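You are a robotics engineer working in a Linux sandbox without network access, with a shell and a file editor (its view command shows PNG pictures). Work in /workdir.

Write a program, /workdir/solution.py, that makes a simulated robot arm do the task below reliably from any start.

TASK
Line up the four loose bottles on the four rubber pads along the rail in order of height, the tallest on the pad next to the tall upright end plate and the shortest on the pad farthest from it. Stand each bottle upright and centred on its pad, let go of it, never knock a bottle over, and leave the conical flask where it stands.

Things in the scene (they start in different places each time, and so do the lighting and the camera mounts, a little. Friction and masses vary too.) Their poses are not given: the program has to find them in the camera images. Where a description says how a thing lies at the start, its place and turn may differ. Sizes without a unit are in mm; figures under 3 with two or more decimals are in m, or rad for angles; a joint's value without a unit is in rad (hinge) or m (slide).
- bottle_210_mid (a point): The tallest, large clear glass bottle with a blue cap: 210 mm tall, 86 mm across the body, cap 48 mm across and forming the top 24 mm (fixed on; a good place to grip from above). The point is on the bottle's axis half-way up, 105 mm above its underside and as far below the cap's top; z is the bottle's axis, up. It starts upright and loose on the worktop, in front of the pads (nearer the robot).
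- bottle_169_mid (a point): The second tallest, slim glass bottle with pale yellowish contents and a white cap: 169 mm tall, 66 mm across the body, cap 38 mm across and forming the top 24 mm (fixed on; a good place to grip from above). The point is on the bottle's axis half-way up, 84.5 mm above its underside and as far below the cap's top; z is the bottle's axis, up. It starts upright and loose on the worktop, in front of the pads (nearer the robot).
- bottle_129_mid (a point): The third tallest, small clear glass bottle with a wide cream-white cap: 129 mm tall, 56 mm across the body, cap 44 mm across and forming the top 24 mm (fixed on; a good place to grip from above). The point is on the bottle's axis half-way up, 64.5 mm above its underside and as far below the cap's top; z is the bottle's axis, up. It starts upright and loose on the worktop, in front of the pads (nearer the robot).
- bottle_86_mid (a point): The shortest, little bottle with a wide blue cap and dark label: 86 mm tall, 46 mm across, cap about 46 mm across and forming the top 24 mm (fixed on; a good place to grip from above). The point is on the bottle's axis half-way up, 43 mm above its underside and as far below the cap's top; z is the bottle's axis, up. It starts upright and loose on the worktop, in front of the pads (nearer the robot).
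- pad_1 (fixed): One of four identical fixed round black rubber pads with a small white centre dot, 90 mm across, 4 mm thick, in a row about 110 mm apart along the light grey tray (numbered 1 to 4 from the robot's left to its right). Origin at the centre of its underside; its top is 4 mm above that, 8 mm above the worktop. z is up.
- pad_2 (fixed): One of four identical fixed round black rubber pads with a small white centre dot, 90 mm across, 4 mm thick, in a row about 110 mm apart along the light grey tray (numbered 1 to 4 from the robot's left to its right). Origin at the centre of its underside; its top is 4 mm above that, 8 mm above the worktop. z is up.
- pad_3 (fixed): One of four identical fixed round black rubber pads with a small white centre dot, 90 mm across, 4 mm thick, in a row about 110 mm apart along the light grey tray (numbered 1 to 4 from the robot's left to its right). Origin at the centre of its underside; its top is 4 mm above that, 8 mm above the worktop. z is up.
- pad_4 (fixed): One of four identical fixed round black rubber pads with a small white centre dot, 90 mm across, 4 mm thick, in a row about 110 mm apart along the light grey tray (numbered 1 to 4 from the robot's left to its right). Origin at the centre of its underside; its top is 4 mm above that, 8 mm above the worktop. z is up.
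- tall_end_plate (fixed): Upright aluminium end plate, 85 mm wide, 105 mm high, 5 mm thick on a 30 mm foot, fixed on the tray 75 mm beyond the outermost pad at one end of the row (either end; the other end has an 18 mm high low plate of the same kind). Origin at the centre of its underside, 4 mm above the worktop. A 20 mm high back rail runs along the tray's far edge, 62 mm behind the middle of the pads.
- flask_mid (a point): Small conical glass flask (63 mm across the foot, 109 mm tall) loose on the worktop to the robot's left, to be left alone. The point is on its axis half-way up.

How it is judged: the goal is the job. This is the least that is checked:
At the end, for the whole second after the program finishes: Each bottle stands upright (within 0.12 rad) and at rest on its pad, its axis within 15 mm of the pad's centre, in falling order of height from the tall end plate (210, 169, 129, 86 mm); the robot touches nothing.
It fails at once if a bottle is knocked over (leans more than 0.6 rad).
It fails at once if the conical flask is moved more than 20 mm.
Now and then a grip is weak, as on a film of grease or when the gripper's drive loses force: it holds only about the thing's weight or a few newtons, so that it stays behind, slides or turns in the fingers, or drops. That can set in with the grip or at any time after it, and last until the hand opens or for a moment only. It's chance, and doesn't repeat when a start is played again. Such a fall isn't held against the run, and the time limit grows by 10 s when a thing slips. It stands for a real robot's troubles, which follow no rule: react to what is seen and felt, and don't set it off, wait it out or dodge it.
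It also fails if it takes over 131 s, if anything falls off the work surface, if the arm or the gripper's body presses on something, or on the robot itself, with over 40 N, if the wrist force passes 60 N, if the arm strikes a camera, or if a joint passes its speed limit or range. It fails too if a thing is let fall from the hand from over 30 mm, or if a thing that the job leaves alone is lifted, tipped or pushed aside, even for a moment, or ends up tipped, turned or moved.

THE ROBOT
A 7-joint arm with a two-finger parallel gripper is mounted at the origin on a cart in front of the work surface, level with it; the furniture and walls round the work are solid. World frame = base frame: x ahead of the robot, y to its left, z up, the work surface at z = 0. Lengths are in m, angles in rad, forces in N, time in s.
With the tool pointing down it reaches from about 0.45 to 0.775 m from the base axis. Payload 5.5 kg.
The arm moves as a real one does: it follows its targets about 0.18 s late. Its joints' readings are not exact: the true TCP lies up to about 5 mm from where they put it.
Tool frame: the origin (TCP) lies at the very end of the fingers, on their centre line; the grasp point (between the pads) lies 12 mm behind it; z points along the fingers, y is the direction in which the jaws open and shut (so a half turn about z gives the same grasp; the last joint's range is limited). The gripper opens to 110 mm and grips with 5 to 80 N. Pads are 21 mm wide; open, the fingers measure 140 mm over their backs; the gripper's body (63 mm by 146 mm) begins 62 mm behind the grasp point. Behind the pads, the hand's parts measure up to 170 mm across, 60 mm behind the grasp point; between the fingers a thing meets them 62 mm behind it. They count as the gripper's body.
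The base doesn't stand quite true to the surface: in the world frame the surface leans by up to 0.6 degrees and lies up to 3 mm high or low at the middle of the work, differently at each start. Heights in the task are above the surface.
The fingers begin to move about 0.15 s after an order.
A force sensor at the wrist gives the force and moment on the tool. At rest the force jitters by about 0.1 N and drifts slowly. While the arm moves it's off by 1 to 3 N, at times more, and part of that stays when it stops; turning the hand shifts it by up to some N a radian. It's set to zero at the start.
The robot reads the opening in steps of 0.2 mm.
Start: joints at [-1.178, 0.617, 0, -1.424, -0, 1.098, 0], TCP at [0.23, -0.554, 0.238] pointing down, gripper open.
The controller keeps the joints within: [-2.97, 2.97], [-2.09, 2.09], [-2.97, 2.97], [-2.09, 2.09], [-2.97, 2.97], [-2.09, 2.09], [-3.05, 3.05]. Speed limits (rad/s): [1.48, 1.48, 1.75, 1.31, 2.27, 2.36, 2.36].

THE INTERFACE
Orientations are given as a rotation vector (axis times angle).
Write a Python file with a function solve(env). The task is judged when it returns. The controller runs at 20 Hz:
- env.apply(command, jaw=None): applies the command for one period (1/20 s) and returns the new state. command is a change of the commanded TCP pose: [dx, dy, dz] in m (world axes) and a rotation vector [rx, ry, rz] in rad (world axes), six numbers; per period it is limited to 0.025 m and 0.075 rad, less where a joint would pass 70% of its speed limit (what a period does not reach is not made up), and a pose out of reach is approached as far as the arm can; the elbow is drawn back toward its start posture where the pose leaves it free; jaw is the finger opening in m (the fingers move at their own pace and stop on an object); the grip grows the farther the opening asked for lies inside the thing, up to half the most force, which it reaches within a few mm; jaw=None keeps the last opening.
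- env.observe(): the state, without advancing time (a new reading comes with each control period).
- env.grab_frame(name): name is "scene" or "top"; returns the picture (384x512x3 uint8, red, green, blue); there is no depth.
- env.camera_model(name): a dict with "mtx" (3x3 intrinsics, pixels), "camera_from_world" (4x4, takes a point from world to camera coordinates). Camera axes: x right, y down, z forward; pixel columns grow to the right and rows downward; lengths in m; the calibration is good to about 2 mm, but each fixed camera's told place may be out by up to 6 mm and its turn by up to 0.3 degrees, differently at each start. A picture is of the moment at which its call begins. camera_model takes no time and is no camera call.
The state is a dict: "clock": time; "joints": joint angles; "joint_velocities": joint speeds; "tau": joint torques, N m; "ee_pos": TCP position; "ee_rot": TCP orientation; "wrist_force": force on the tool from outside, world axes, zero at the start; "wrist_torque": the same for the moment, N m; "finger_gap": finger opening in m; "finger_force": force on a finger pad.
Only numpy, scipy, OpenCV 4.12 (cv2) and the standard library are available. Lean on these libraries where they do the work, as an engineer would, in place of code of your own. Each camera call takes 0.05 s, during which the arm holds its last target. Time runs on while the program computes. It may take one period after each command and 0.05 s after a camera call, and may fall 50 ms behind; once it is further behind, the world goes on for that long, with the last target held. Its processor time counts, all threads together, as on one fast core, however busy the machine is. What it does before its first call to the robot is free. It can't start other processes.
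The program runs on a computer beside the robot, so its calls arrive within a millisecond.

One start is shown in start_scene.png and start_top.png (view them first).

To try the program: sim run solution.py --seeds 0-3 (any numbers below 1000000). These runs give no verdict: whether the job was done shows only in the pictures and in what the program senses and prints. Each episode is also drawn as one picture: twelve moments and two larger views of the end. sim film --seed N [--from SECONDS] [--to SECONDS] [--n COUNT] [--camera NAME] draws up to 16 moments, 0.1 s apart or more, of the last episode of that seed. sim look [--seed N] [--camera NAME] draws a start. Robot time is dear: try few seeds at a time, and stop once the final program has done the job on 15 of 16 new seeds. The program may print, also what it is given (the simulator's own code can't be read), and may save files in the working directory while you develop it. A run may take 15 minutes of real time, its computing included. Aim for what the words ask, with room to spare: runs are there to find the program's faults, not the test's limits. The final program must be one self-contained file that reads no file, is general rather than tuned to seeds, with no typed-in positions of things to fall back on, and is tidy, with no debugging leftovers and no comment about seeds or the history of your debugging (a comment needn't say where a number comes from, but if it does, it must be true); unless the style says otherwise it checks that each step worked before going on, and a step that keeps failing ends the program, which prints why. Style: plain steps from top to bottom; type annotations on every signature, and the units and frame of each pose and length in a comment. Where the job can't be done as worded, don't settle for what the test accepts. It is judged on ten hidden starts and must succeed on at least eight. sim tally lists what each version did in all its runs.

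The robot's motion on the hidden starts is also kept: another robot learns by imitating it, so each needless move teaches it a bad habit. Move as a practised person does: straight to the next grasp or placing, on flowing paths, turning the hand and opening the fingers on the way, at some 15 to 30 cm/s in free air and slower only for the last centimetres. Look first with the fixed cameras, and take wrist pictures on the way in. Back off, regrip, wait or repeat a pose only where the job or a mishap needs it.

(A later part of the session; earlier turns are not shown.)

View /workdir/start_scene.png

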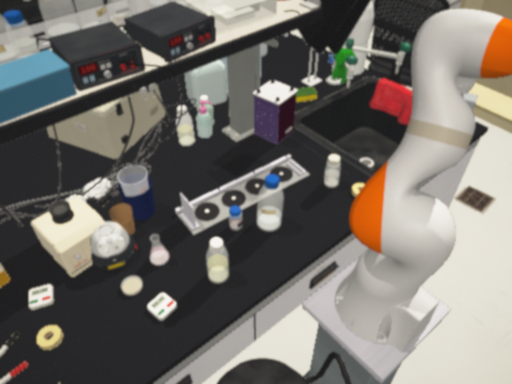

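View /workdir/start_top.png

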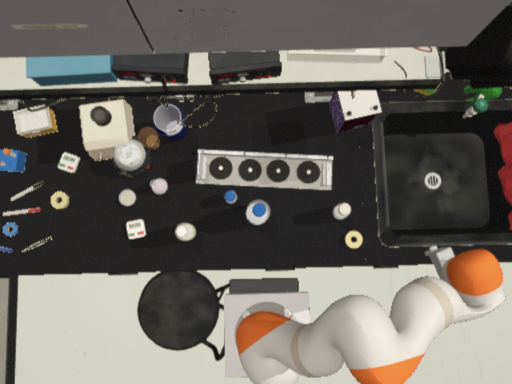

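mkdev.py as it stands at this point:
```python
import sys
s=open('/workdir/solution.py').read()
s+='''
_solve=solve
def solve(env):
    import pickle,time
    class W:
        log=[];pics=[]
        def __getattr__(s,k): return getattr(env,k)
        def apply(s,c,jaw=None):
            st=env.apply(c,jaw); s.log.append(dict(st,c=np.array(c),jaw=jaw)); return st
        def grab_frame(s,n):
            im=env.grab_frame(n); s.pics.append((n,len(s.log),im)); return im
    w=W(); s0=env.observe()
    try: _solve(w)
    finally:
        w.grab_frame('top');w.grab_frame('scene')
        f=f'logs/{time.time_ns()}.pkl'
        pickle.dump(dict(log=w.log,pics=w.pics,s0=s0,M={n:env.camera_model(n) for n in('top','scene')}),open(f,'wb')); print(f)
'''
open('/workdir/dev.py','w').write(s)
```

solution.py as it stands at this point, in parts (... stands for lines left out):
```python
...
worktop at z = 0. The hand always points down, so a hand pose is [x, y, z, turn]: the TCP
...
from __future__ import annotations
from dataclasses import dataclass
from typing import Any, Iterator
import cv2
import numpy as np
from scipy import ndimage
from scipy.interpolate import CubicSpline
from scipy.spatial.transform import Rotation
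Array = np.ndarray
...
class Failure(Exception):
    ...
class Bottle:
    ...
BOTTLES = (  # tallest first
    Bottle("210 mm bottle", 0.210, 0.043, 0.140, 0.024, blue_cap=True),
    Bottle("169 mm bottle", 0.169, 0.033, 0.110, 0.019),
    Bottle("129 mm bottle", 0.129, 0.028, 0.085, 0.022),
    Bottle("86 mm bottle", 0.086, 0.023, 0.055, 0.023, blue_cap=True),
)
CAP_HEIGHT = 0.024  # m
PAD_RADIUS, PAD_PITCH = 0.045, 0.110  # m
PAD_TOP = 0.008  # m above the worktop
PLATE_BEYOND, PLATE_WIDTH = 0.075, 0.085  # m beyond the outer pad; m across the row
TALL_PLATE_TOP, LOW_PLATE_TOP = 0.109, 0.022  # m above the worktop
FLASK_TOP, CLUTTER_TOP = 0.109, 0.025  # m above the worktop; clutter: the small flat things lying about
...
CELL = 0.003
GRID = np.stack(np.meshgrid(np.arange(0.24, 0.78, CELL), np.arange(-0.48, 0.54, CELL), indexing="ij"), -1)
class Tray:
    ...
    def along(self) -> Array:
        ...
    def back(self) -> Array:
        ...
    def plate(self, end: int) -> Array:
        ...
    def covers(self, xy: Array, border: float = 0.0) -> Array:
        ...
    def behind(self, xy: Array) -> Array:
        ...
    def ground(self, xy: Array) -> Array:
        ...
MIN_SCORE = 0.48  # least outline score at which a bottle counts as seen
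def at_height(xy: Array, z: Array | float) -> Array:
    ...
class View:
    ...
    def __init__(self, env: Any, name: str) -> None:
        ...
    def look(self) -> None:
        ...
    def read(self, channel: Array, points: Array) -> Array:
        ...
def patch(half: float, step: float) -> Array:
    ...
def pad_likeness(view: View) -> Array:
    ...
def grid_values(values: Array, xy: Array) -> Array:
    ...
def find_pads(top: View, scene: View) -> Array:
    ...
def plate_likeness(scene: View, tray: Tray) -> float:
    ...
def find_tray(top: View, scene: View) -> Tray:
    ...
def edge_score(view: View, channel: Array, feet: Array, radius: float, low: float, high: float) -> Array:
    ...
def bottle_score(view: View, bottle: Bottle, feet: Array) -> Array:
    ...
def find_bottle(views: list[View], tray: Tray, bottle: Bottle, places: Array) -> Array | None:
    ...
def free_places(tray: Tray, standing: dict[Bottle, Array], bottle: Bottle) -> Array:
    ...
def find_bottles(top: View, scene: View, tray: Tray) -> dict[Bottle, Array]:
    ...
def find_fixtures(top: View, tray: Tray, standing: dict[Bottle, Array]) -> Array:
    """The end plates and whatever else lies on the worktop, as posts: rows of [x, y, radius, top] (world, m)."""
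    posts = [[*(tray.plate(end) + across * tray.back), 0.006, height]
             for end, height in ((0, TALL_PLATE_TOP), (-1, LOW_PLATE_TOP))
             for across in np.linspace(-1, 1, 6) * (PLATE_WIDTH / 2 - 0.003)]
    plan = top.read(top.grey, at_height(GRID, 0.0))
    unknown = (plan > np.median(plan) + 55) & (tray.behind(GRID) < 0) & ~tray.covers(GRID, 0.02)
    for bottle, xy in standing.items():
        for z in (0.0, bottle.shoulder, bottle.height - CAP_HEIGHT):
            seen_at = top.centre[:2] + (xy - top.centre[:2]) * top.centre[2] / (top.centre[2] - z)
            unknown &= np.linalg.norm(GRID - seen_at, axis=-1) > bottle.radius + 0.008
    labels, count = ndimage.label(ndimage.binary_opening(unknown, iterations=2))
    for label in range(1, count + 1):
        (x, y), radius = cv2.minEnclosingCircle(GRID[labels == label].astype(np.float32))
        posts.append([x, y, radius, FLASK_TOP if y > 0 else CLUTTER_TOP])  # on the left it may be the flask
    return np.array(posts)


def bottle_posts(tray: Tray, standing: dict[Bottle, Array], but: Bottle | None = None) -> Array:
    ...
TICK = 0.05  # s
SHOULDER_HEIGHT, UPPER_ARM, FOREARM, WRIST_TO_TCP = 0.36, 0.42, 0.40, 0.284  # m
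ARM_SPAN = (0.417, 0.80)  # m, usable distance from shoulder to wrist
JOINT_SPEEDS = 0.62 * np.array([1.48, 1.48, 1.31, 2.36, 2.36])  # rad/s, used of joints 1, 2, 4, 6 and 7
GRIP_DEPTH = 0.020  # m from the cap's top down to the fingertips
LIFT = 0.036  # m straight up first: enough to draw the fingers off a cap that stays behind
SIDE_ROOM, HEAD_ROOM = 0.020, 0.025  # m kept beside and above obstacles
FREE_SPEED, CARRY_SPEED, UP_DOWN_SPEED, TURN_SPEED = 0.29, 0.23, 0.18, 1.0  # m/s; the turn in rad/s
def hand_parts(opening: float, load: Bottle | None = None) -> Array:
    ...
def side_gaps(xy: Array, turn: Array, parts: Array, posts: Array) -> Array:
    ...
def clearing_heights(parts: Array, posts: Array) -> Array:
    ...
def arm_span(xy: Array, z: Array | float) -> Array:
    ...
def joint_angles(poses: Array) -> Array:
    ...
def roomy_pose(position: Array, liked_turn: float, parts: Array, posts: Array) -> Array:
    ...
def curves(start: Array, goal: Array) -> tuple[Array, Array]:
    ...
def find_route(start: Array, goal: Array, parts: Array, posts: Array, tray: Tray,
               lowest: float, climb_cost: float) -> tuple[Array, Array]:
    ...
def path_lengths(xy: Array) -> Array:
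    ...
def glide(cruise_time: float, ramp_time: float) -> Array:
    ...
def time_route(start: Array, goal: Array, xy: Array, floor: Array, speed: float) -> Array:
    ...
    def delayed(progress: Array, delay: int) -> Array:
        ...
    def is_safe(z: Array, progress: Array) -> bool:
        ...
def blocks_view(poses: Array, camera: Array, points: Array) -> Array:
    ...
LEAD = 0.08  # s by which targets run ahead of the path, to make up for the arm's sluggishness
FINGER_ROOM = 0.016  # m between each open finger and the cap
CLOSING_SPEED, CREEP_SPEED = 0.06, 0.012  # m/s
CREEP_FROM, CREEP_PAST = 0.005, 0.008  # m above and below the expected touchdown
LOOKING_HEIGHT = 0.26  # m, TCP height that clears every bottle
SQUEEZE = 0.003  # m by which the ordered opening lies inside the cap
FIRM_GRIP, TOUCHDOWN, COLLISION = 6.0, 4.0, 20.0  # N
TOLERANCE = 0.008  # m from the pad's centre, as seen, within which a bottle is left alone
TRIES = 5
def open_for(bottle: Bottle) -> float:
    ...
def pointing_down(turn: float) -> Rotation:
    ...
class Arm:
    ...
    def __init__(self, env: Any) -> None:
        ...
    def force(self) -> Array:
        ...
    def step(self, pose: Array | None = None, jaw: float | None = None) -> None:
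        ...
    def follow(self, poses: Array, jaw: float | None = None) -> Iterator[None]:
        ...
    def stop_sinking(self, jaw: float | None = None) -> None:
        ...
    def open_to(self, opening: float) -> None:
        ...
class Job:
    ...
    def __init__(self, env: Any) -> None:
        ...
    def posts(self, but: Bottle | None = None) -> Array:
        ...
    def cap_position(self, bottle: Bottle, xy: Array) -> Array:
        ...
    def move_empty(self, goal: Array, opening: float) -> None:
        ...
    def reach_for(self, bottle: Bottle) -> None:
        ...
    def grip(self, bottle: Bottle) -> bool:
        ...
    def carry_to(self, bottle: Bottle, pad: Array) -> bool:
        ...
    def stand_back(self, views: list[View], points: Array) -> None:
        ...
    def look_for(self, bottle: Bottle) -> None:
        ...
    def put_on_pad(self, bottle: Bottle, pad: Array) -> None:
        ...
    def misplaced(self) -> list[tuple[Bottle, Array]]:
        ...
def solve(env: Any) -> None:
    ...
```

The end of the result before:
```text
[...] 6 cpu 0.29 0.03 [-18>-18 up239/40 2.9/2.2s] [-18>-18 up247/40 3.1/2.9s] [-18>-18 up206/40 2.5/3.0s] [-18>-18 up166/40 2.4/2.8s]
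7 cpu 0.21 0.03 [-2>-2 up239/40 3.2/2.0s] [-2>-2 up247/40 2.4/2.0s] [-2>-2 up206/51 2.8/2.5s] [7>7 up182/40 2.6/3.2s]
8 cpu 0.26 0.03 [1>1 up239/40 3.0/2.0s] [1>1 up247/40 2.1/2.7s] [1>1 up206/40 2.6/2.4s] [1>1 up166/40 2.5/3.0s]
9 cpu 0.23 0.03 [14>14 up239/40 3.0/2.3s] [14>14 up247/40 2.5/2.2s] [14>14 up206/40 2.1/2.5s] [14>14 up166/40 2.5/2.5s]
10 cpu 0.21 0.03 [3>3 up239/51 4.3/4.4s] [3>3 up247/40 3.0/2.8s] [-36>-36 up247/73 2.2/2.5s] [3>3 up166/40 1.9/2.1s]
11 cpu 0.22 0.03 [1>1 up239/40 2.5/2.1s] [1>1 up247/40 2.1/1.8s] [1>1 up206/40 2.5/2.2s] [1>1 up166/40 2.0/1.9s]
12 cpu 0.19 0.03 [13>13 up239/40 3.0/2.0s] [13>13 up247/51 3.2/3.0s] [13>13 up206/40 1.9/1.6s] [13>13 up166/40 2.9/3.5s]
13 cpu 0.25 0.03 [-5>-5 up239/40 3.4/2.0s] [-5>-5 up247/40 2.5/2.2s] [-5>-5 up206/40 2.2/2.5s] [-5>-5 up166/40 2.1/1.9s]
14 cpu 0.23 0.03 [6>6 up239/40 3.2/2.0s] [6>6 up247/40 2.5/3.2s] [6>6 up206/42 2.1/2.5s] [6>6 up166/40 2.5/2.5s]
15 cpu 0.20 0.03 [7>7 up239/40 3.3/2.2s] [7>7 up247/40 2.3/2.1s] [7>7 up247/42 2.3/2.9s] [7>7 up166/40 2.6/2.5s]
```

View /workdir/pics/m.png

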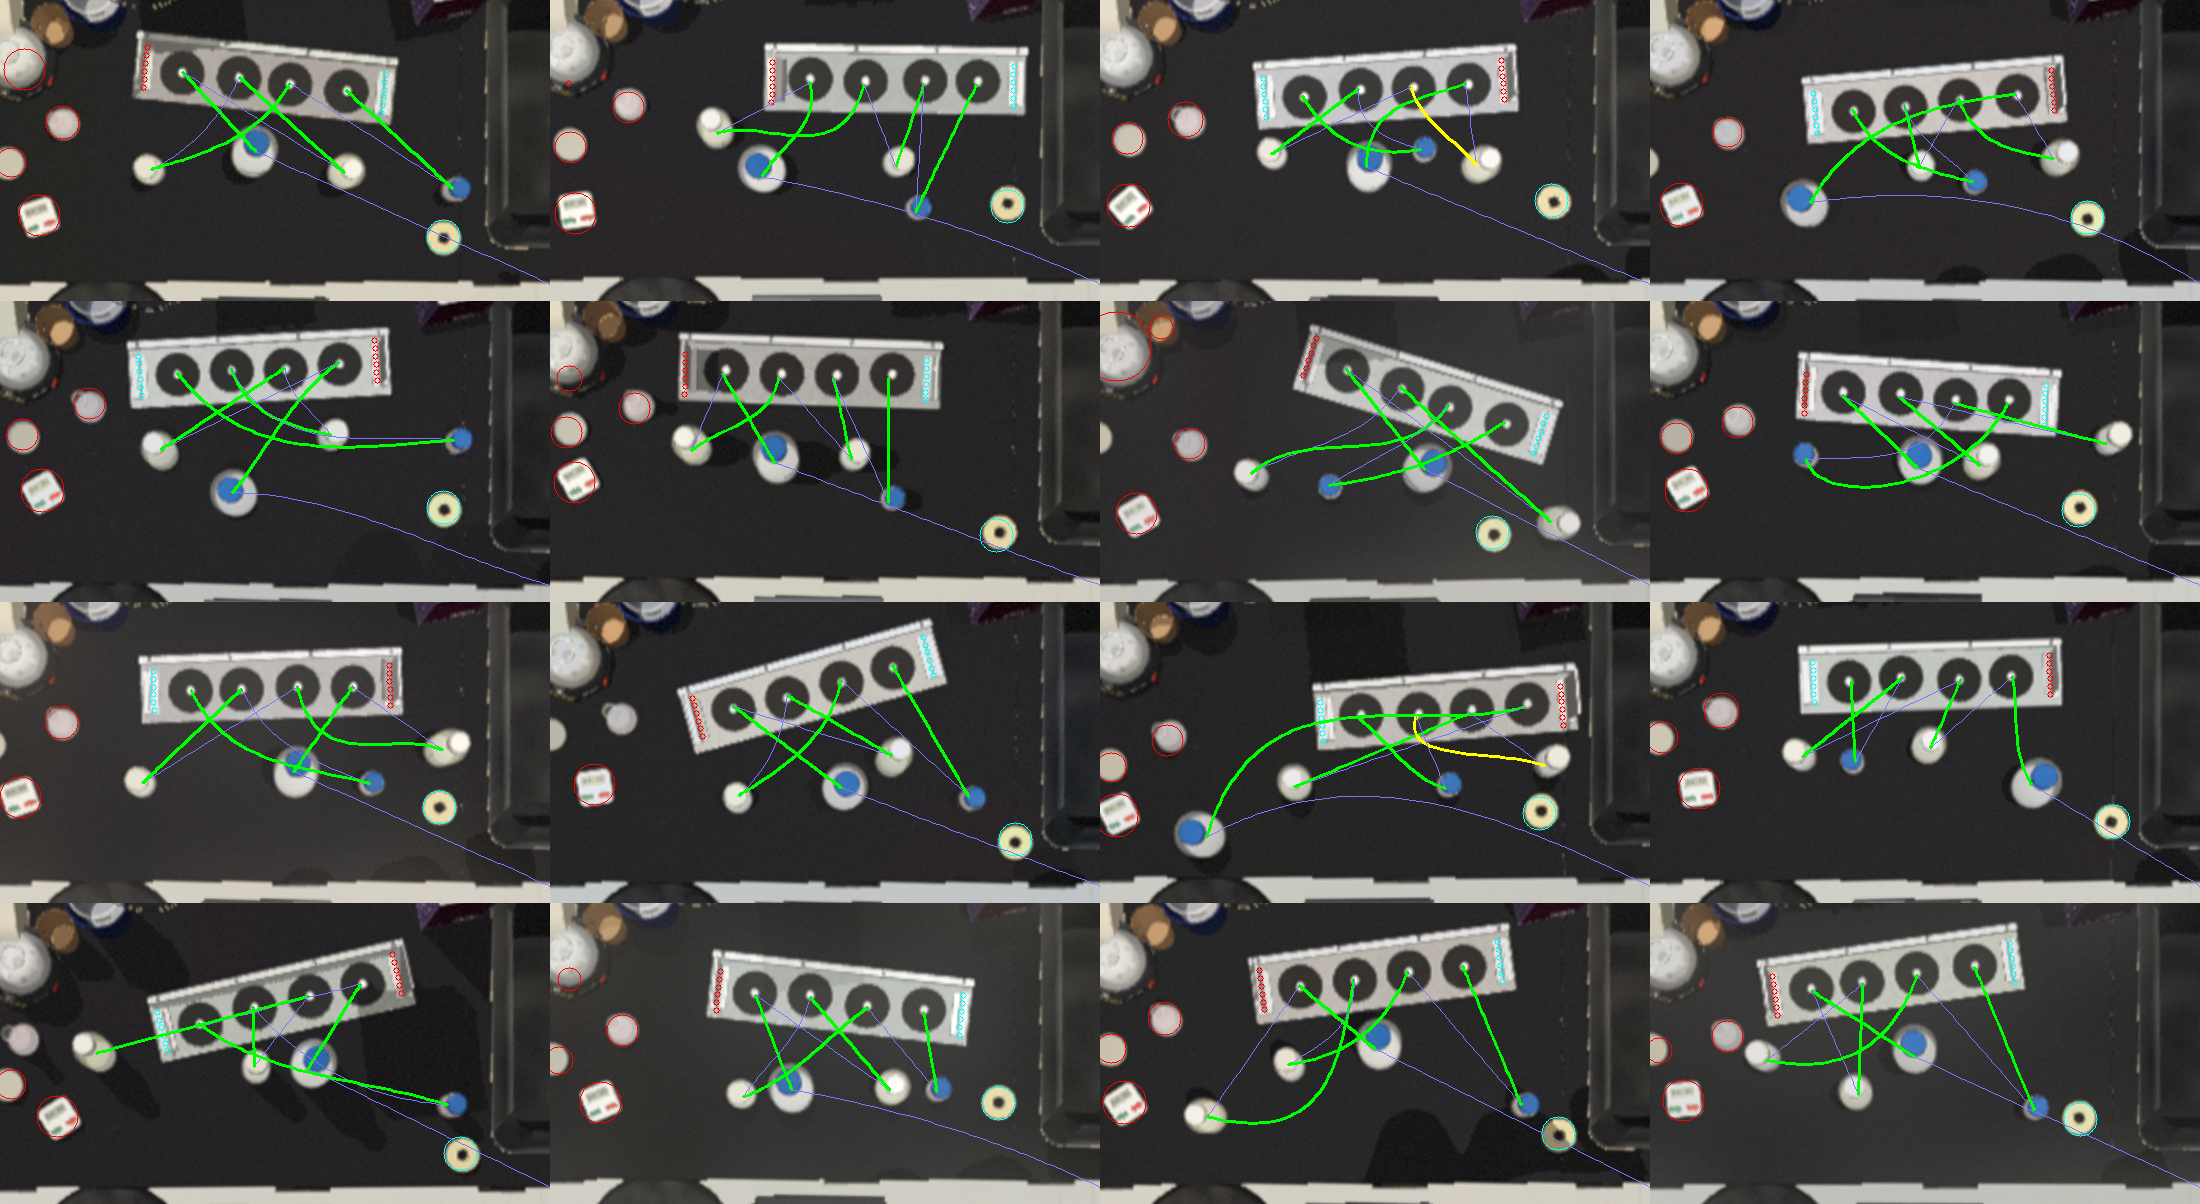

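```bash
cd /workdir; sed -i 's/(tray.behind(GRID) < 0) & ~tray.covers/(GRID[..., 0] < tray.pads[:, 0].max() + 0.03) \& ~tray.covers/' solution.py; python3 mkdev.py; sim run dev.py --seeds 0-2
cat > lg.py <<'E'
import sys,pickle,numpy as np,glob
np.set_printoptions(precision=4,suppress=True,linewidth=200)
L=pickle.load(open(sys.argv[1],'rb'));log=L['log']
cmd=L['s0']['ee_pos']+np.cumsum([s['c'][:3] for s in log],0)
a,b=map(float,sys.argv[2:4])
for s,c in zip(log,cmd):
    if a<=s['clock']<=b: print('%.2f'%s['clock'],s['ee_pos'],((s['ee_pos']-c)*1000).round(1),s['wrist_force'].round(2),s['wrist_torque'].round(2),'%.4f %.2f'%(s['finger_gap'],s['finger_force']),s['jaw'] and round(s['jaw'],4))
E
```

```text
seed 0: ran (49.34 s, 0.09 s of it while the program computed)
  peaks (forces smoothed over 0.04 s; joint_speed as a share of its limit): {'wrist_N': 24.32, 'joint_speed': 0.61}
  printed:
    the 129 mm bottle slipped out of the fingers
    the 129 mm bottle slipped out of the fingers
    no firm grip on the 86 mm bottle
    no firm grip on the 86 mm bottle
    no firm grip on the 86 mm bottle
    no firm grip on the 86 mm bottle
    no firm grip on the 86 mm bottle
    stopped: the 86 mm bottle is not on its pad after 5 tries
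    logs/1799215067645363586.pkl
seed 1: stopped at 6.04 s: the arm or the gripper's body pressed on something with over 40 N (gripper body/arm wrist3 on lead_black_c4) (6.04 s, 0.08 s of it while the program computed)
  peaks (forces smoothed over 0.04 s; joint_speed as a share of its limit): {'wrist_N': 49.4, 'joint_speed': 0.56}
seed 2: stopped at 6.17 s: the arm or the gripper's body pressed on something with over 40 N (gripper body/arm wrist3 on lead_black_c4) (6.17 s, 0.11 s of it while the program computed)
  peaks (forces smoothed over 0.04 s; joint_speed as a share of its limit): {'wrist_N': 54.99, 'joint_speed': 0.61}
seed 0 drawn, picture: /workdir/pics/film_20_0.png
seed 1 drawn, picture: /workdir/pics/film_20_1.png
seed 2 drawn, picture: /workdir/pics/film_20_2.png
3 run
```

View /workdir/pics/film_20_1.png

View /workdir/pics/film_20_0.png

```bash
cd /workdir; ls logs; python3 lg.py logs/1799215067645363586.pkl 3.5 7.6; echo; python3 lg.py logs/1799215067645363586.pkl 9.2 10.6
```

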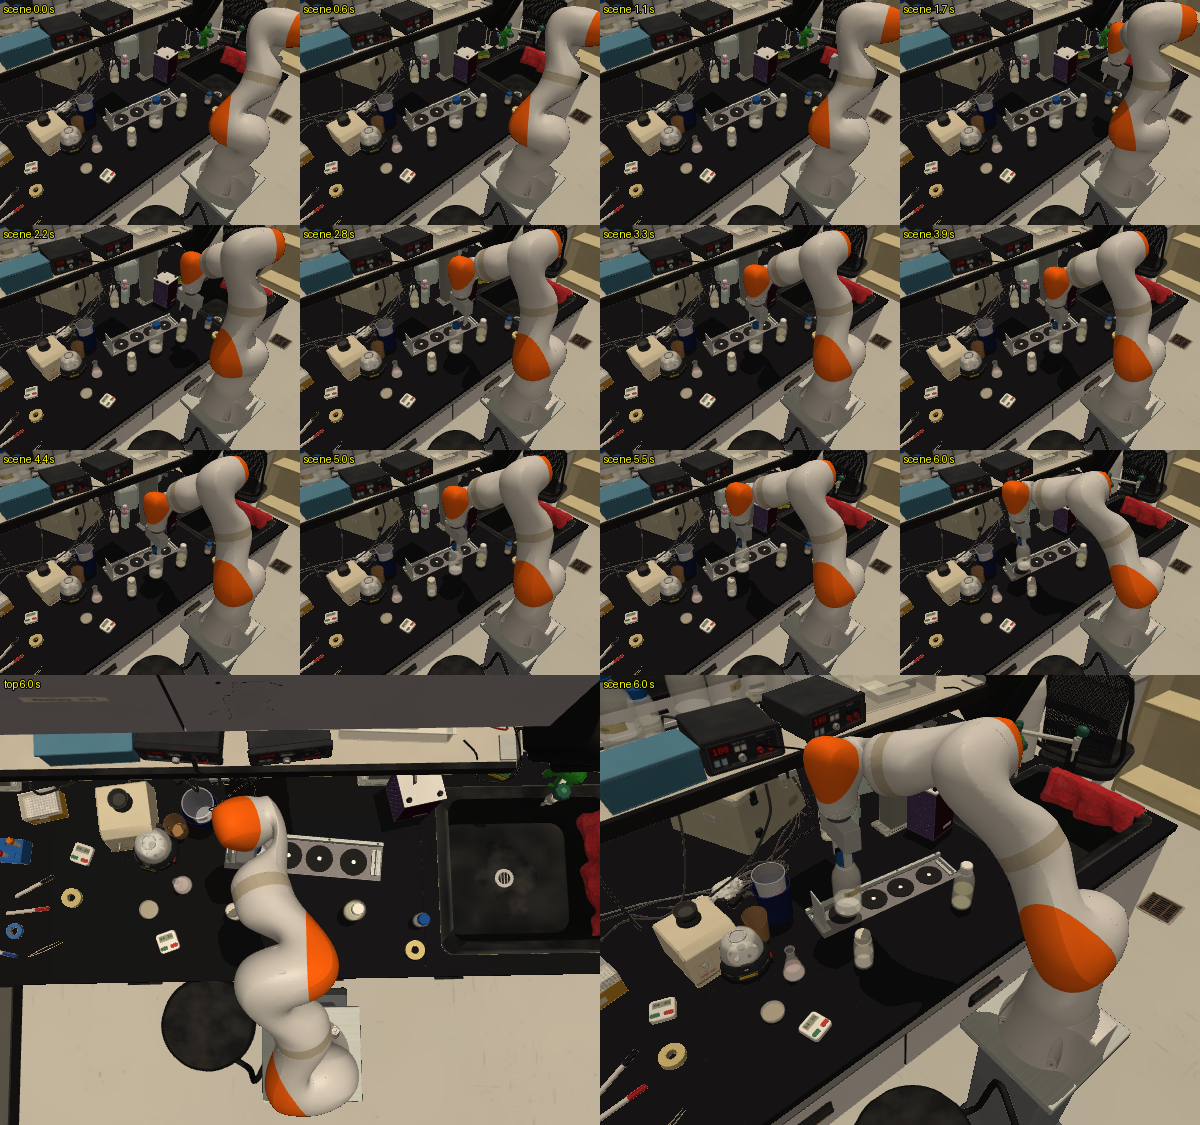

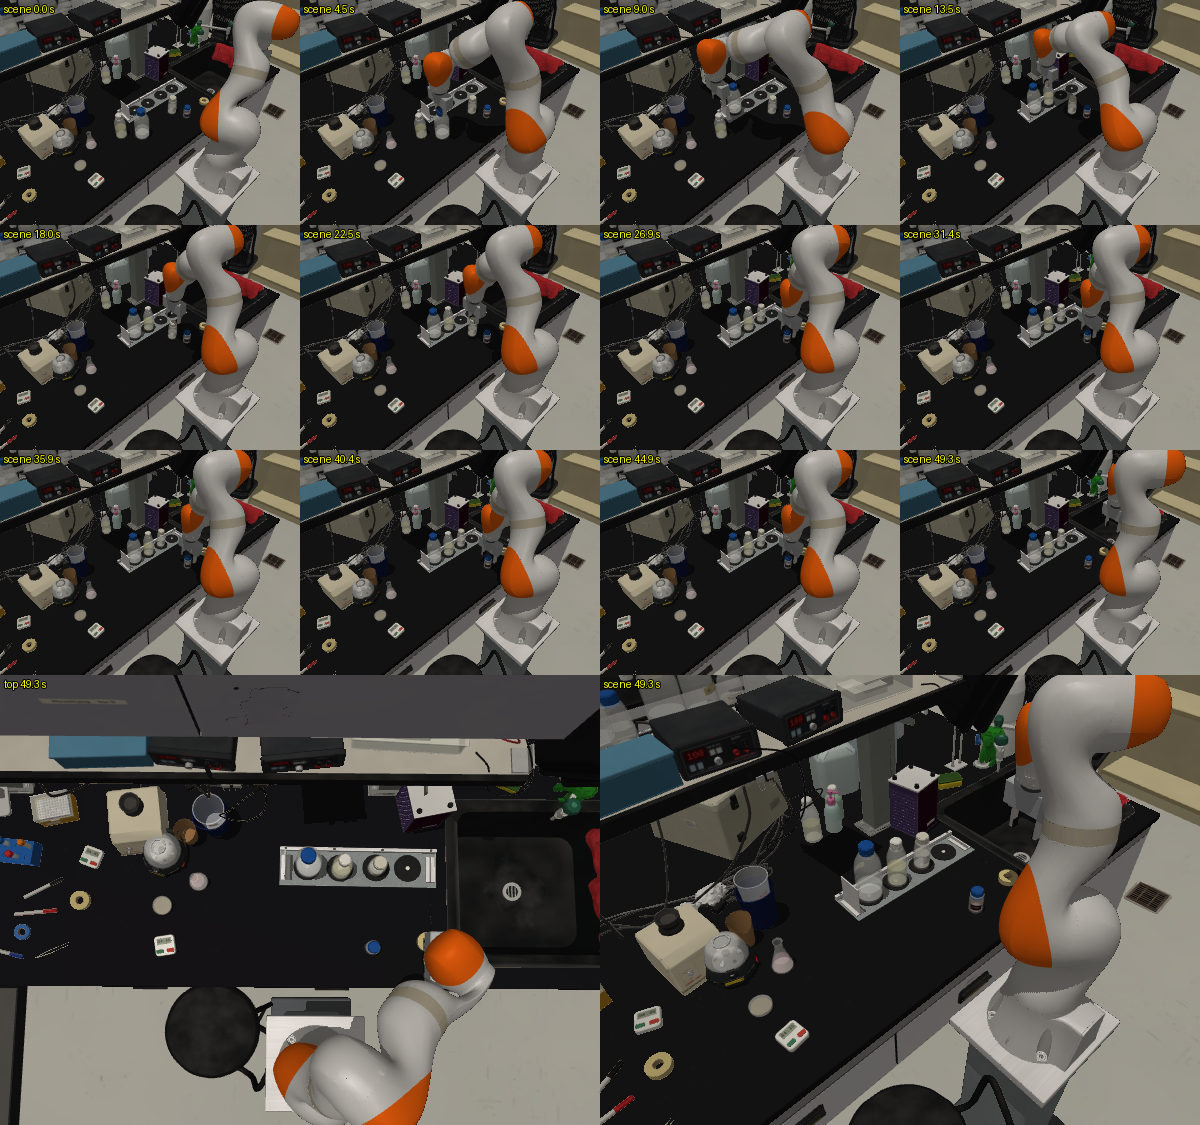

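```text
1799215067645363586.pkl
3.54 [0.446  0.1254 0.1991] [ 0.  -0.1  9.2] [ 0.7  -0.19 -1.65] [-0.01 -0.   -0.  ] 0.0801 0.00 0.08
3.59 [0.446  0.1255 0.1957] [ 0.  -0.   5.9] [ 0.32  0.12 -1.13] [-0.01 -0.   -0.  ] 0.0801 0.00 0.08
3.64 [0.4459 0.1255 0.1933] [-0.1 -0.   3.4] [ 0.3  -0.32 -1.31] [-0.02  0.    0.  ] 0.0801 0.00 0.08
3.69 [0.4459 0.1255 0.1919] [-0.1 -0.   1.9] [ 0.43 -0.21 -0.62] [-0.02 -0.01  0.01] 0.0801 0.00 0.08
3.74 [0.4459 0.1255 0.191 ] [-0.1  0.   1. ] [ 0.35 -0.22 -0.37] [-0.02 -0.01  0.  ] 0.0801 0.00 0.08
3.79 [0.446  0.1255 0.1906] [-0.1  0.   0.6] [ 0.51 -0.19 -0.11] [-0.02 -0.   -0.01] 0.0801 0.00 0.077
3.84 [0.446  0.1255 0.1903] [-0.   0.   0.3] [ 0.46 -0.22 -0.04] [-0.02 -0.01 -0.  ] 0.0801 0.00 0.074
3.89 [0.446  0.1255 0.1902] [-0.   0.   0.2] [ 0.47 -0.13 -0.11] [-0.03 -0.01 -0.  ] 0.0801 0.00 0.071
3.94 [0.446  0.1255 0.1901] [-0.   0.   0.1] [ 0.4  -0.07 -0.1 ] [-0.02 -0.    0.  ] 0.0781 0.00 0.068
3.99 [0.446  0.1255 0.1901] [-0.   0.   0.1] [0.5  0.02 0.04] [-0.02 -0.01 -0.  ] 0.0755 0.00 0.065
4.04 [0.446  0.1255 0.19  ] [-0.  0.  0.] [ 0.5  -0.06  0.08] [-0.02  0.    0.  ] 0.0725 0.00 0.062
4.09 [0.446  0.1255 0.19  ] [-0.  0.  0.] [ 0.42 -0.02 -0.  ] [-0.02 -0.   -0.  ] 0.0697 0.00 0.059
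4.14 [0.446  0.1255 0.19  ] [-0.  0.  0.] [ 0.32 -0.2  -0.02] [-0.02 -0.    0.  ] 0.0666 0.00 0.056
4.19 [0.446  0.1255 0.19  ] [-0.  0. -0.] [ 0.32 -0.18  0.07] [-0.02 -0.01  0.  ] 0.0636 0.00 0.053
4.24 [0.446  0.1255 0.19  ] [-0.  0.  0.] [ 0.36 -0.1   0.21] [-0.02 -0.01  0.  ] 0.0605 0.00 0.05
4.29 [0.446  0.1255 0.19  ] [-0.  0. -0.] [ 0.35 -0.07 -0.  ] [-0.01 -0.01  0.  ] 0.0575 0.00 0.047
4.34 [0.446  0.1255 0.19  ] [-0.  0. -0.] [ 0.46 -0.13  0.09] [-0.02 -0.   -0.  ] 0.0547 0.00 0.045
4.39 [0.446  0.1255 0.19  ] [-0.  0. -0.] [ 0.52 -0.15  0.04] [-0.02 -0.02  0.01] 0.0516 0.03 0.045
4.44 [0.4461 0.1255 0.19  ] [0.1 0.  0. ] [1.67 0.27 0.8 ] [ 0.06 -0.25  0.01] 0.0486 0.65 0.045
4.49 [0.4461 0.1255 0.19  ] [0.1 0.1 0. ] [ 0.53  0.07 -4.58] [0.   0.07 0.  ] 0.0467 37.11 0.045
4.54 [0.446  0.1255 0.19  ] [-0.  0. -0.] [ 0.85  0.15 -0.9 ] [ 0.05 -0.03 -0.  ] 0.0464 39.13 0.045
4.59 [0.446  0.1255 0.19  ] [-0.  0. -0.] [ 1.    0.17 -1.12] [ 0.04 -0.02  0.  ] 0.0464 39.13 None
4.64 [0.446  0.1255 0.19  ] [-0.  0. -0.] [ 0.99  0.05 -1.13] [ 0.04 -0.02  0.  ] 0.0464 39.13 None
4.69 [0.446  0.1255 0.19  ] [-0.  0. -0.] [ 0.87  0.12 -1.2 ] [ 0.03 -0.02 -0.  ] 0.0464 39.13 None
4.74 [0.446  0.1255 0.19  ] [-0.  0. -0.] [ 0.82  0.12 -1.17] [ 0.04 -0.02 -0.01] 0.0464 39.13 None
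4.79 [0.446  0.1255 0.19  ] [-0.   0.  -1.6] [ 0.92  0.06 -1.63] [ 0.04 -0.03  0.  ] 0.0464 39.13 None
4.84 [0.4459 0.1255 0.1901] [-0.1 -0.  -4.4] [ 0.55 -0.14 -6.68] [-0.02  0.01  0.  ] 0.0464 39.04 None
4.89 [0.4458 0.1255 0.1909] [-0.2 -0.  -8.8] [ 0.55 -0.1  -7.34] [0.01 0.03 0.  ] 0.0464 39.04 None
4.94 [0.4457 0.1254 0.1926] [ -0.4  -0.  -13.9] [ 0.7   0.08 -7.64] [ 0.02  0.03 -0.  ] 0.0464 39.04 None
4.99 [0.4457 0.1254 0.1958] [ -0.8   0.2 -18.4] [ 0.8  -0.16 -7.78] [ 0.01  0.04 -0.  ] 0.0464 39.03 None
5.04 [0.4458 0.1254 0.2003] [ -1.7   0.7 -20.7] [ 0.18 -0.39 -7.72] [ 0.    0.05 -0.  ] 0.0464 39.03 None
5.09 [0.4462 0.1252 0.206 ] [ -3.3   1.5 -20.3] [-0.23  0.08 -7.21] [ 0.01  0.08 -0.  ] 0.0464 39.03 None
5.14 [0.4469 0.1249 0.2119] [ -5.7   3.  -17.2] [-1.06 -0.09 -6.76] [ 0.05  0.1  -0.  ] 0.0464 39.04 None
5.19 [0.4482 0.1243 0.2175] [ -8.8   5.  -12.8] [-0.71 -0.22 -4.99] [ 0.07  0.12 -0.  ] 0.0464 39.04 None
5.24 [0.4503 0.1232 0.222 ] [-12.4   7.6  -8.4] [-0.54  0.29 -4.52] [ 0.09  0.14 -0.  ] 0.0464 39.04 None
5.29 [0.4534 0.1215 0.2252] [-16.1  10.6  -5. ] [-0.64  0.62 -4.89] [0.11 0.16 0.  ] 0.0464 39.03 None
5.34 [0.4575 0.1189 0.2272] [-19.5  14.   -2.8] [-0.93  1.04 -4.9 ] [ 0.13  0.17 -0.  ] 0.0464 39.03 None
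5.39 [0.4626 0.1155 0.2283] [-22.5  17.4  -1.7] [-0.99  1.51 -5.92] [0.14 0.15 0.  ] 0.0464 39.03 None
5.44 [0.4687 0.1111 0.229 ] [-24.8  20.5  -1. ] [-0.81  1.15 -5.46] [ 0.13  0.13 -0.  ] 0.0464 39.03 None
5.49 [0.4756 0.1057 0.2294] [-26.4  23.   -0.6] [-0.48  0.61 -5.39] [0.12 0.11 0.  ] 0.0464 39.04 None
5.54 [0.4832 0.0995 0.2296] [-27.4  24.8  -0.4] [-0.16  0.89 -5.49] [0.1  0.09 0.  ] 0.0464 39.04 None
5.59 [0.4911 0.0927 0.2298] [-28.1  25.8  -0.2] [-0.58  0.9  -5.61] [0.06 0.07 0.01] 0.0464 39.04 None
5.64 [0.4994 0.0854 0.2298] [-28.7  26.1  -0.2] [-0.41  0.2  -6.07] [0.04 0.05 0.  ] 0.0464 39.04 None
5.69 [0.5078 0.0779 0.2299] [-29.3  25.8  -0.1] [ 0.42  0.12 -5.25] [ 0.01  0.06 -0.  ] 0.0464 39.04 None
5.74 [0.5164 0.0704 0.2299] [-30.3  25.   -0.1] [ 0.43 -0.53 -5.48] [-0.01  0.06  0.  ] 0.0464 39.04 None
5.79 [0.5252 0.0631 0.2299] [-31.4  23.7  -0.1] [ 0.28 -1.1  -5.63] [-0.02  0.06  0.  ] 0.0464 39.04 None
5.84 [0.5343 0.056  0.2299] [-32.7  21.7  -0.1] [ 0.39 -1.07 -6.39] [-0.04  0.07 -0.01] 0.0464 39.04 None
5.89 [0.5438 0.0494 0.23  ] [-34.1  19.   -0.1] [-0.14 -1.6  -5.51] [-0.08  0.07 -0.  ] 0.0464 39.04 None
5.94 [0.5537 0.0434 0.23  ] [-35.1  15.7  -0. ] [ 0.57 -0.99 -5.78] [-0.1   0.07 -0.  ] 0.0464 39.04 None
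5.99 [0.5639 0.0383 0.23  ] [-35.3  11.7   0. ] [ 0.81 -0.79 -5.83] [-0.12  0.06  0.  ] 0.0464 39.04 None
6.04 [0.5744 0.0342 0.23  ] [-34.3   7.8   0. ] [ 0.92 -1.63 -5.67] [-0.15  0.02 -0.  ] 0.0464 39.04 None
6.09 [0.5847 0.0312 0.23  ] [-32.    4.2   0. ] [ 1.24 -1.15 -6.12] [-0.15 -0.04 -0.  ] 0.0464 39.05 None
6.14 [0.5946 0.0293 0.23  ] [-28.6   1.4   0.1] [ 1.   -1.08 -5.79] [-0.12 -0.09  0.  ] 0.0464 39.06 None
6.19 [0.6037 0.0284 0.2299] [-24.3  -0.4   0.8] [ 1.59 -1.42 -5.81] [-0.09 -0.12  0.01] 0.0464 39.07 None
6.24 [0.6116 0.0283 0.2298] [-19.7  -1.3   2.3] [ 1.46 -0.71 -5.61] [-0.05 -0.15 -0.  ] 0.0464 39.08 None
6.29 [0.6182 0.0284 0.2293] [-15.   -1.6   4.7] [ 1.57 -0.86 -5.09] [-0.02 -0.15 -0.  ] 0.0464 39.08 None
6.34 [0.6235 0.0289 0.2282] [-10.8  -1.4   7.5] [ 1.82 -0.29 -5.  ] [ 0.01 -0.15  0.01] 0.0464 39.08 None
6.39 [0.6274 0.0293 0.2265] [-7.2 -1.1 10.2] [ 1.79 -0.22 -5.05] [ 0.02 -0.14  0.  ] 0.0464 39.08 None
6.44 [0.6302 0.0297 0.2239] [-4.4 -0.7 12.1] [ 1.38  0.14 -5.42] [ 0.03 -0.12  0.  ] 0.0464 39.08 None
6.49 [0.6319 0.03   0.2206] [-2.6 -0.4 12.6] [ 0.88  0.08 -5.85] [ 0.04 -0.07  0.  ] 0.0464 39.07 None
6.54 [0.6329 0.0302 0.2168] [-1.5 -0.2 11.7] [ 0.67 -0.34 -5.95] [ 0.02 -0.04  0.  ] 0.0464 39.06 None
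6.59 [0.6335 0.0303 0.2131] [-1.  -0.1  9.6] [ 0.65 -0.18 -6.7 ] [ 0.02 -0.02 -0.  ] 0.0464 39.05 None
6.64 [0.6338 0.0303 0.2098] [-0.7 -0.1  6.9] [ 0.79 -0.2  -6.66] [ 0.02  0.01 -0.  ] 0.0464 39.04 None
6.69 [0.6339 0.0304 0.2072] [-0.5 -0.   5.3] [ 1.05  0.04 -6.73] [0.02 0.02 0.  ] 0.0464 39.04 None
6.74 [0.6341 0.0304 0.2052] [-0.4 -0.   3.8] [ 0.45 -0.05 -6.41] [0.01 0.03 0.  ] 0.0464 39.04 None
6.79 [0.6341 0.0304 0.2037] [-0.3  0.   2.9] [ 0.4  -0.18 -6.49] [ 0.01  0.02 -0.  ] 0.0464 39.04 None
6.84 [0.6342 0.0304 0.2026] [-0.3 -0.   2.4] [ 0.49 -0.1  -6.25] [ 0.02  0.03 -0.01] 0.0464 39.05 None
6.89 [0.6342 0.0304 0.2017] [-0.2  0.   2.1] [ 0.5  -0.13 -5.72] [ 0.02  0.03 -0.  ] 0.0464 39.05 None
6.94 [0.6342 0.0304 0.201 ] [-0.2 -0.   2. ] [ 0.42  0.02 -5.9 ] [0.02 0.03 0.  ] 0.0464 39.05 None
6.99 [0.6342 0.0304 0.2003] [-0.2  0.   1.9] [ 0.56 -0.04 -5.92] [ 0.01  0.02 -0.  ] 0.0464 39.05 None
7.04 [0.6343 0.0304 0.1997] [-0.2  0.   1.8] [ 0.43 -0.12 -5.89] [ 0.    0.03 -0.  ] 0.0464 39.05 None
7.09 [0.6343 0.0304 0.199 ] [-0.2  0.   1.8] [ 0.25  0.07 -5.94] [ 0.01  0.03 -0.  ] 0.0464 39.05 None
7.14 [0.6343 0.0304 0.1984] [-0.2  0.   1.8] [ 0.43  0.04 -5.63] [0.01 0.02 0.  ] 0.0464 39.05 None
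7.19 [0.6343 0.0304 0.1978] [-0.2  0.   1.8] [ 0.54  0.06 -5.75] [ 0.02  0.03 -0.  ] 0.0464 39.05 None
7.24 [0.6343 0.0304 0.1972] [-0.2  0.   1.8] [ 0.67  0.12 -6.14] [0.02 0.02 0.  ] 0.0464 39.05 None
7.29 [0.6343 0.0304 0.1966] [-0.2  0.   1.8] [ 0.36 -0.   -5.89] [ 0.01  0.01 -0.  ] 0.0464 39.06 None
7.34 [0.6345 0.0304 0.1963] [0.  0.  2.1] [-0.37  0.27 12.71] [ 0.09  0.55 -0.01] 0.0464 39.21 None
7.39 [0.6346 0.0305 0.1962] [ 0.2  0.1 -0.1] [-2.67 -0.02 24.58] [ 0.01  1.15 -0.01] 0.0464 39.38 0.08
7.44 [0.6347 0.0304 0.1962] [ 0.2  0.1 -0.1] [-2.99 -0.2  21.03] [-0.02  1.23 -0.01] 0.0464 39.27 0.08
7.49 [0.6346 0.0304 0.1963] [ 0.1  0.  -0. ] [-2.03 -0.07 13.82] [ 0.02  0.99 -0.01] 0.0464 39.16 0.08
7.54 [0.6345 0.0304 0.1961] [ 0.1  0.  -0.2] [ 0.55  0.11 -0.27] [-0.01 -0.    0.  ] 0.0556 0.00 0.08
7.59 [0.6345 0.0304 0.1961] [ 0.  -0.  -0.2] [ 0.61 -0.11 -0.09] [-0.01 -0.01 -0.01] 0.0703 0.00 0.08

9.24 [0.5364 0.2111 0.2   ] [ 2.9 -4.5 28.7] [ 0.01  1.   -0.04] [0.04 0.03 0.  ] 0.0701 0.00 0.07
9.29 [0.5353 0.213  0.1914] [ 1.8 -2.5 27.4] [ 0.47  0.44 -0.49] [0.02 0.01 0.  ] 0.0701 0.00 0.07
9.34 [0.5346 0.2141 0.1831] [ 1.1 -1.3 25. ] [ 0.65  0.51 -0.43] [ 0.01 -0.    0.  ] 0.0701 0.00 0.07
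9.39 [0.5342 0.2148 0.1753] [ 0.7 -0.7 21.6] [-0.22  0.02 -0.33] [-0.  0. -0.] 0.0701 0.00 0.07
9.44 [0.5339 0.2151 0.1683] [ 0.4 -0.4 17.4] [ 0.27  0.31 -0.23] [-0.01 -0.   -0.  ] 0.0701 0.00 0.07
9.49 [0.5337 0.2153 0.1625] [ 0.2 -0.2 13.1] [ 0.1   0.04 -0.94] [-0.01 -0.01 -0.  ] 0.0701 0.00 0.07
9.54 [0.5336 0.2154 0.1578] [ 0.1 -0.1  8.9] [ 0.56 -0.16 -1.61] [-0.03 -0.    0.01] 0.0701 0.00 0.07
9.59 [0.5335 0.2154 0.1544] [ 0.  -0.1  5.6] [ 0.86 -0.26 -0.65] [-0.02 -0.01 -0.  ] 0.0701 0.00 0.07
9.64 [0.5335 0.2154 0.1521] [-0.  -0.1  3.2] [ 0.92 -0.56 -0.58] [-0.02 -0.01  0.  ] 0.0701 0.00 0.07
9.69 [0.5334 0.2155 0.1508] [-0.1 -0.   1.8] [ 0.64 -0.23 -0.47] [-0.03 -0.01 -0.  ] 0.0701 0.00 0.07
9.74 [0.5334 0.2155 0.15  ] [-0.1 -0.   1. ] [ 0.34 -0.23 -0.2 ] [-0.03 -0.01  0.01] 0.0701 0.00 0.07
9.79 [0.5335 0.2155 0.1496] [-0.   0.   0.6] [ 0.4  -0.14 -0.07] [-0.03 -0.01  0.  ] 0.0701 0.00 0.067
9.84 [0.5335 0.2155 0.1493] [-0.   0.   0.3] [ 0.57 -0.3   0.2 ] [-0.03 -0.01 -0.01] 0.0701 0.00 0.064
9.89 [0.5335 0.2155 0.1492] [-0.  -0.   0.2] [ 0.36 -0.35  0.15] [-0.02 -0.01  0.  ] 0.0701 0.00 0.061
9.94 [0.5335 0.2155 0.1491] [-0.   0.   0.1] [ 0.56 -0.18  0.13] [-0.03 -0.01  0.01] 0.0681 0.00 0.058
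9.99 [0.5335 0.2155 0.1491] [-0.   0.   0.1] [ 0.47 -0.21  0.23] [-0.02 -0.01  0.01] 0.0653 0.00 0.055
10.04 [0.5335 0.2155 0.149 ] [-0.  0.  0.] [ 0.38 -0.27  0.31] [-0.03 -0.01  0.01] 0.0625 0.00 0.052
10.09 [0.5335 0.2155 0.149 ] [-0.  0.  0.] [ 0.43 -0.28  0.3 ] [-0.02 -0.    0.01] 0.0597 0.00 0.049
10.14 [0.5335 0.2155 0.149 ] [-0.  0.  0.] [ 0.39 -0.2   0.28] [-0.02 -0.01 -0.  ] 0.0566 0.00 0.046
10.19 [0.5335 0.2155 0.149 ] [-0.  0. -0.] [ 0.62 -0.16  0.33] [-0.03 -0.01 -0.  ] 0.0536 0.00 0.043
10.24 [0.5335 0.2155 0.149 ] [-0.  0. -0.] [ 0.53 -0.32  0.38] [-0.03 -0.   -0.  ] 0.0506 0.00 0.04
10.29 [0.5335 0.2155 0.149 ] [-0.  0.  0.] [ 0.51 -0.37  0.21] [-0.03 -0.   -0.  ] 0.0475 0.00 0.037
10.34 [0.5335 0.2155 0.149 ] [-0. -0. -0.] [ 0.52 -0.27  0.27] [-0.03 -0.01 -0.  ] 0.0447 0.00 0.035
10.39 [0.5335 0.2155 0.149 ] [-0. -0. -0.] [ 0.54 -0.23  0.06] [-0.03 -0.    0.  ] 0.0417 0.00 0.035
10.44 [0.5335 0.2155 0.149 ] [-0.  0. -0.] [ 0.64 -0.1   0.21] [-0.01  0.02  0.  ] 0.0386 4.57 0.035
10.49 [0.5334 0.2155 0.149 ] [-0.1  0.  -0. ] [ 0.04 -0.13  0.75] [ 0.01  0.2  -0.  ] 0.0378 39.06 0.035
10.54 [0.5334 0.2155 0.149 ] [-0.1  0.  -0. ] [ 0.14 -0.02  0.69] [ 0.    0.21 -0.  ] 0.0378 39.06 0.035
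10.59 [0.5334 0.2155 0.149 ] [-0.1  0.  -0. ] [ 0.19 -0.02  0.75] [ 0.01  0.21 -0.01] 0.0378 39.05 None
```

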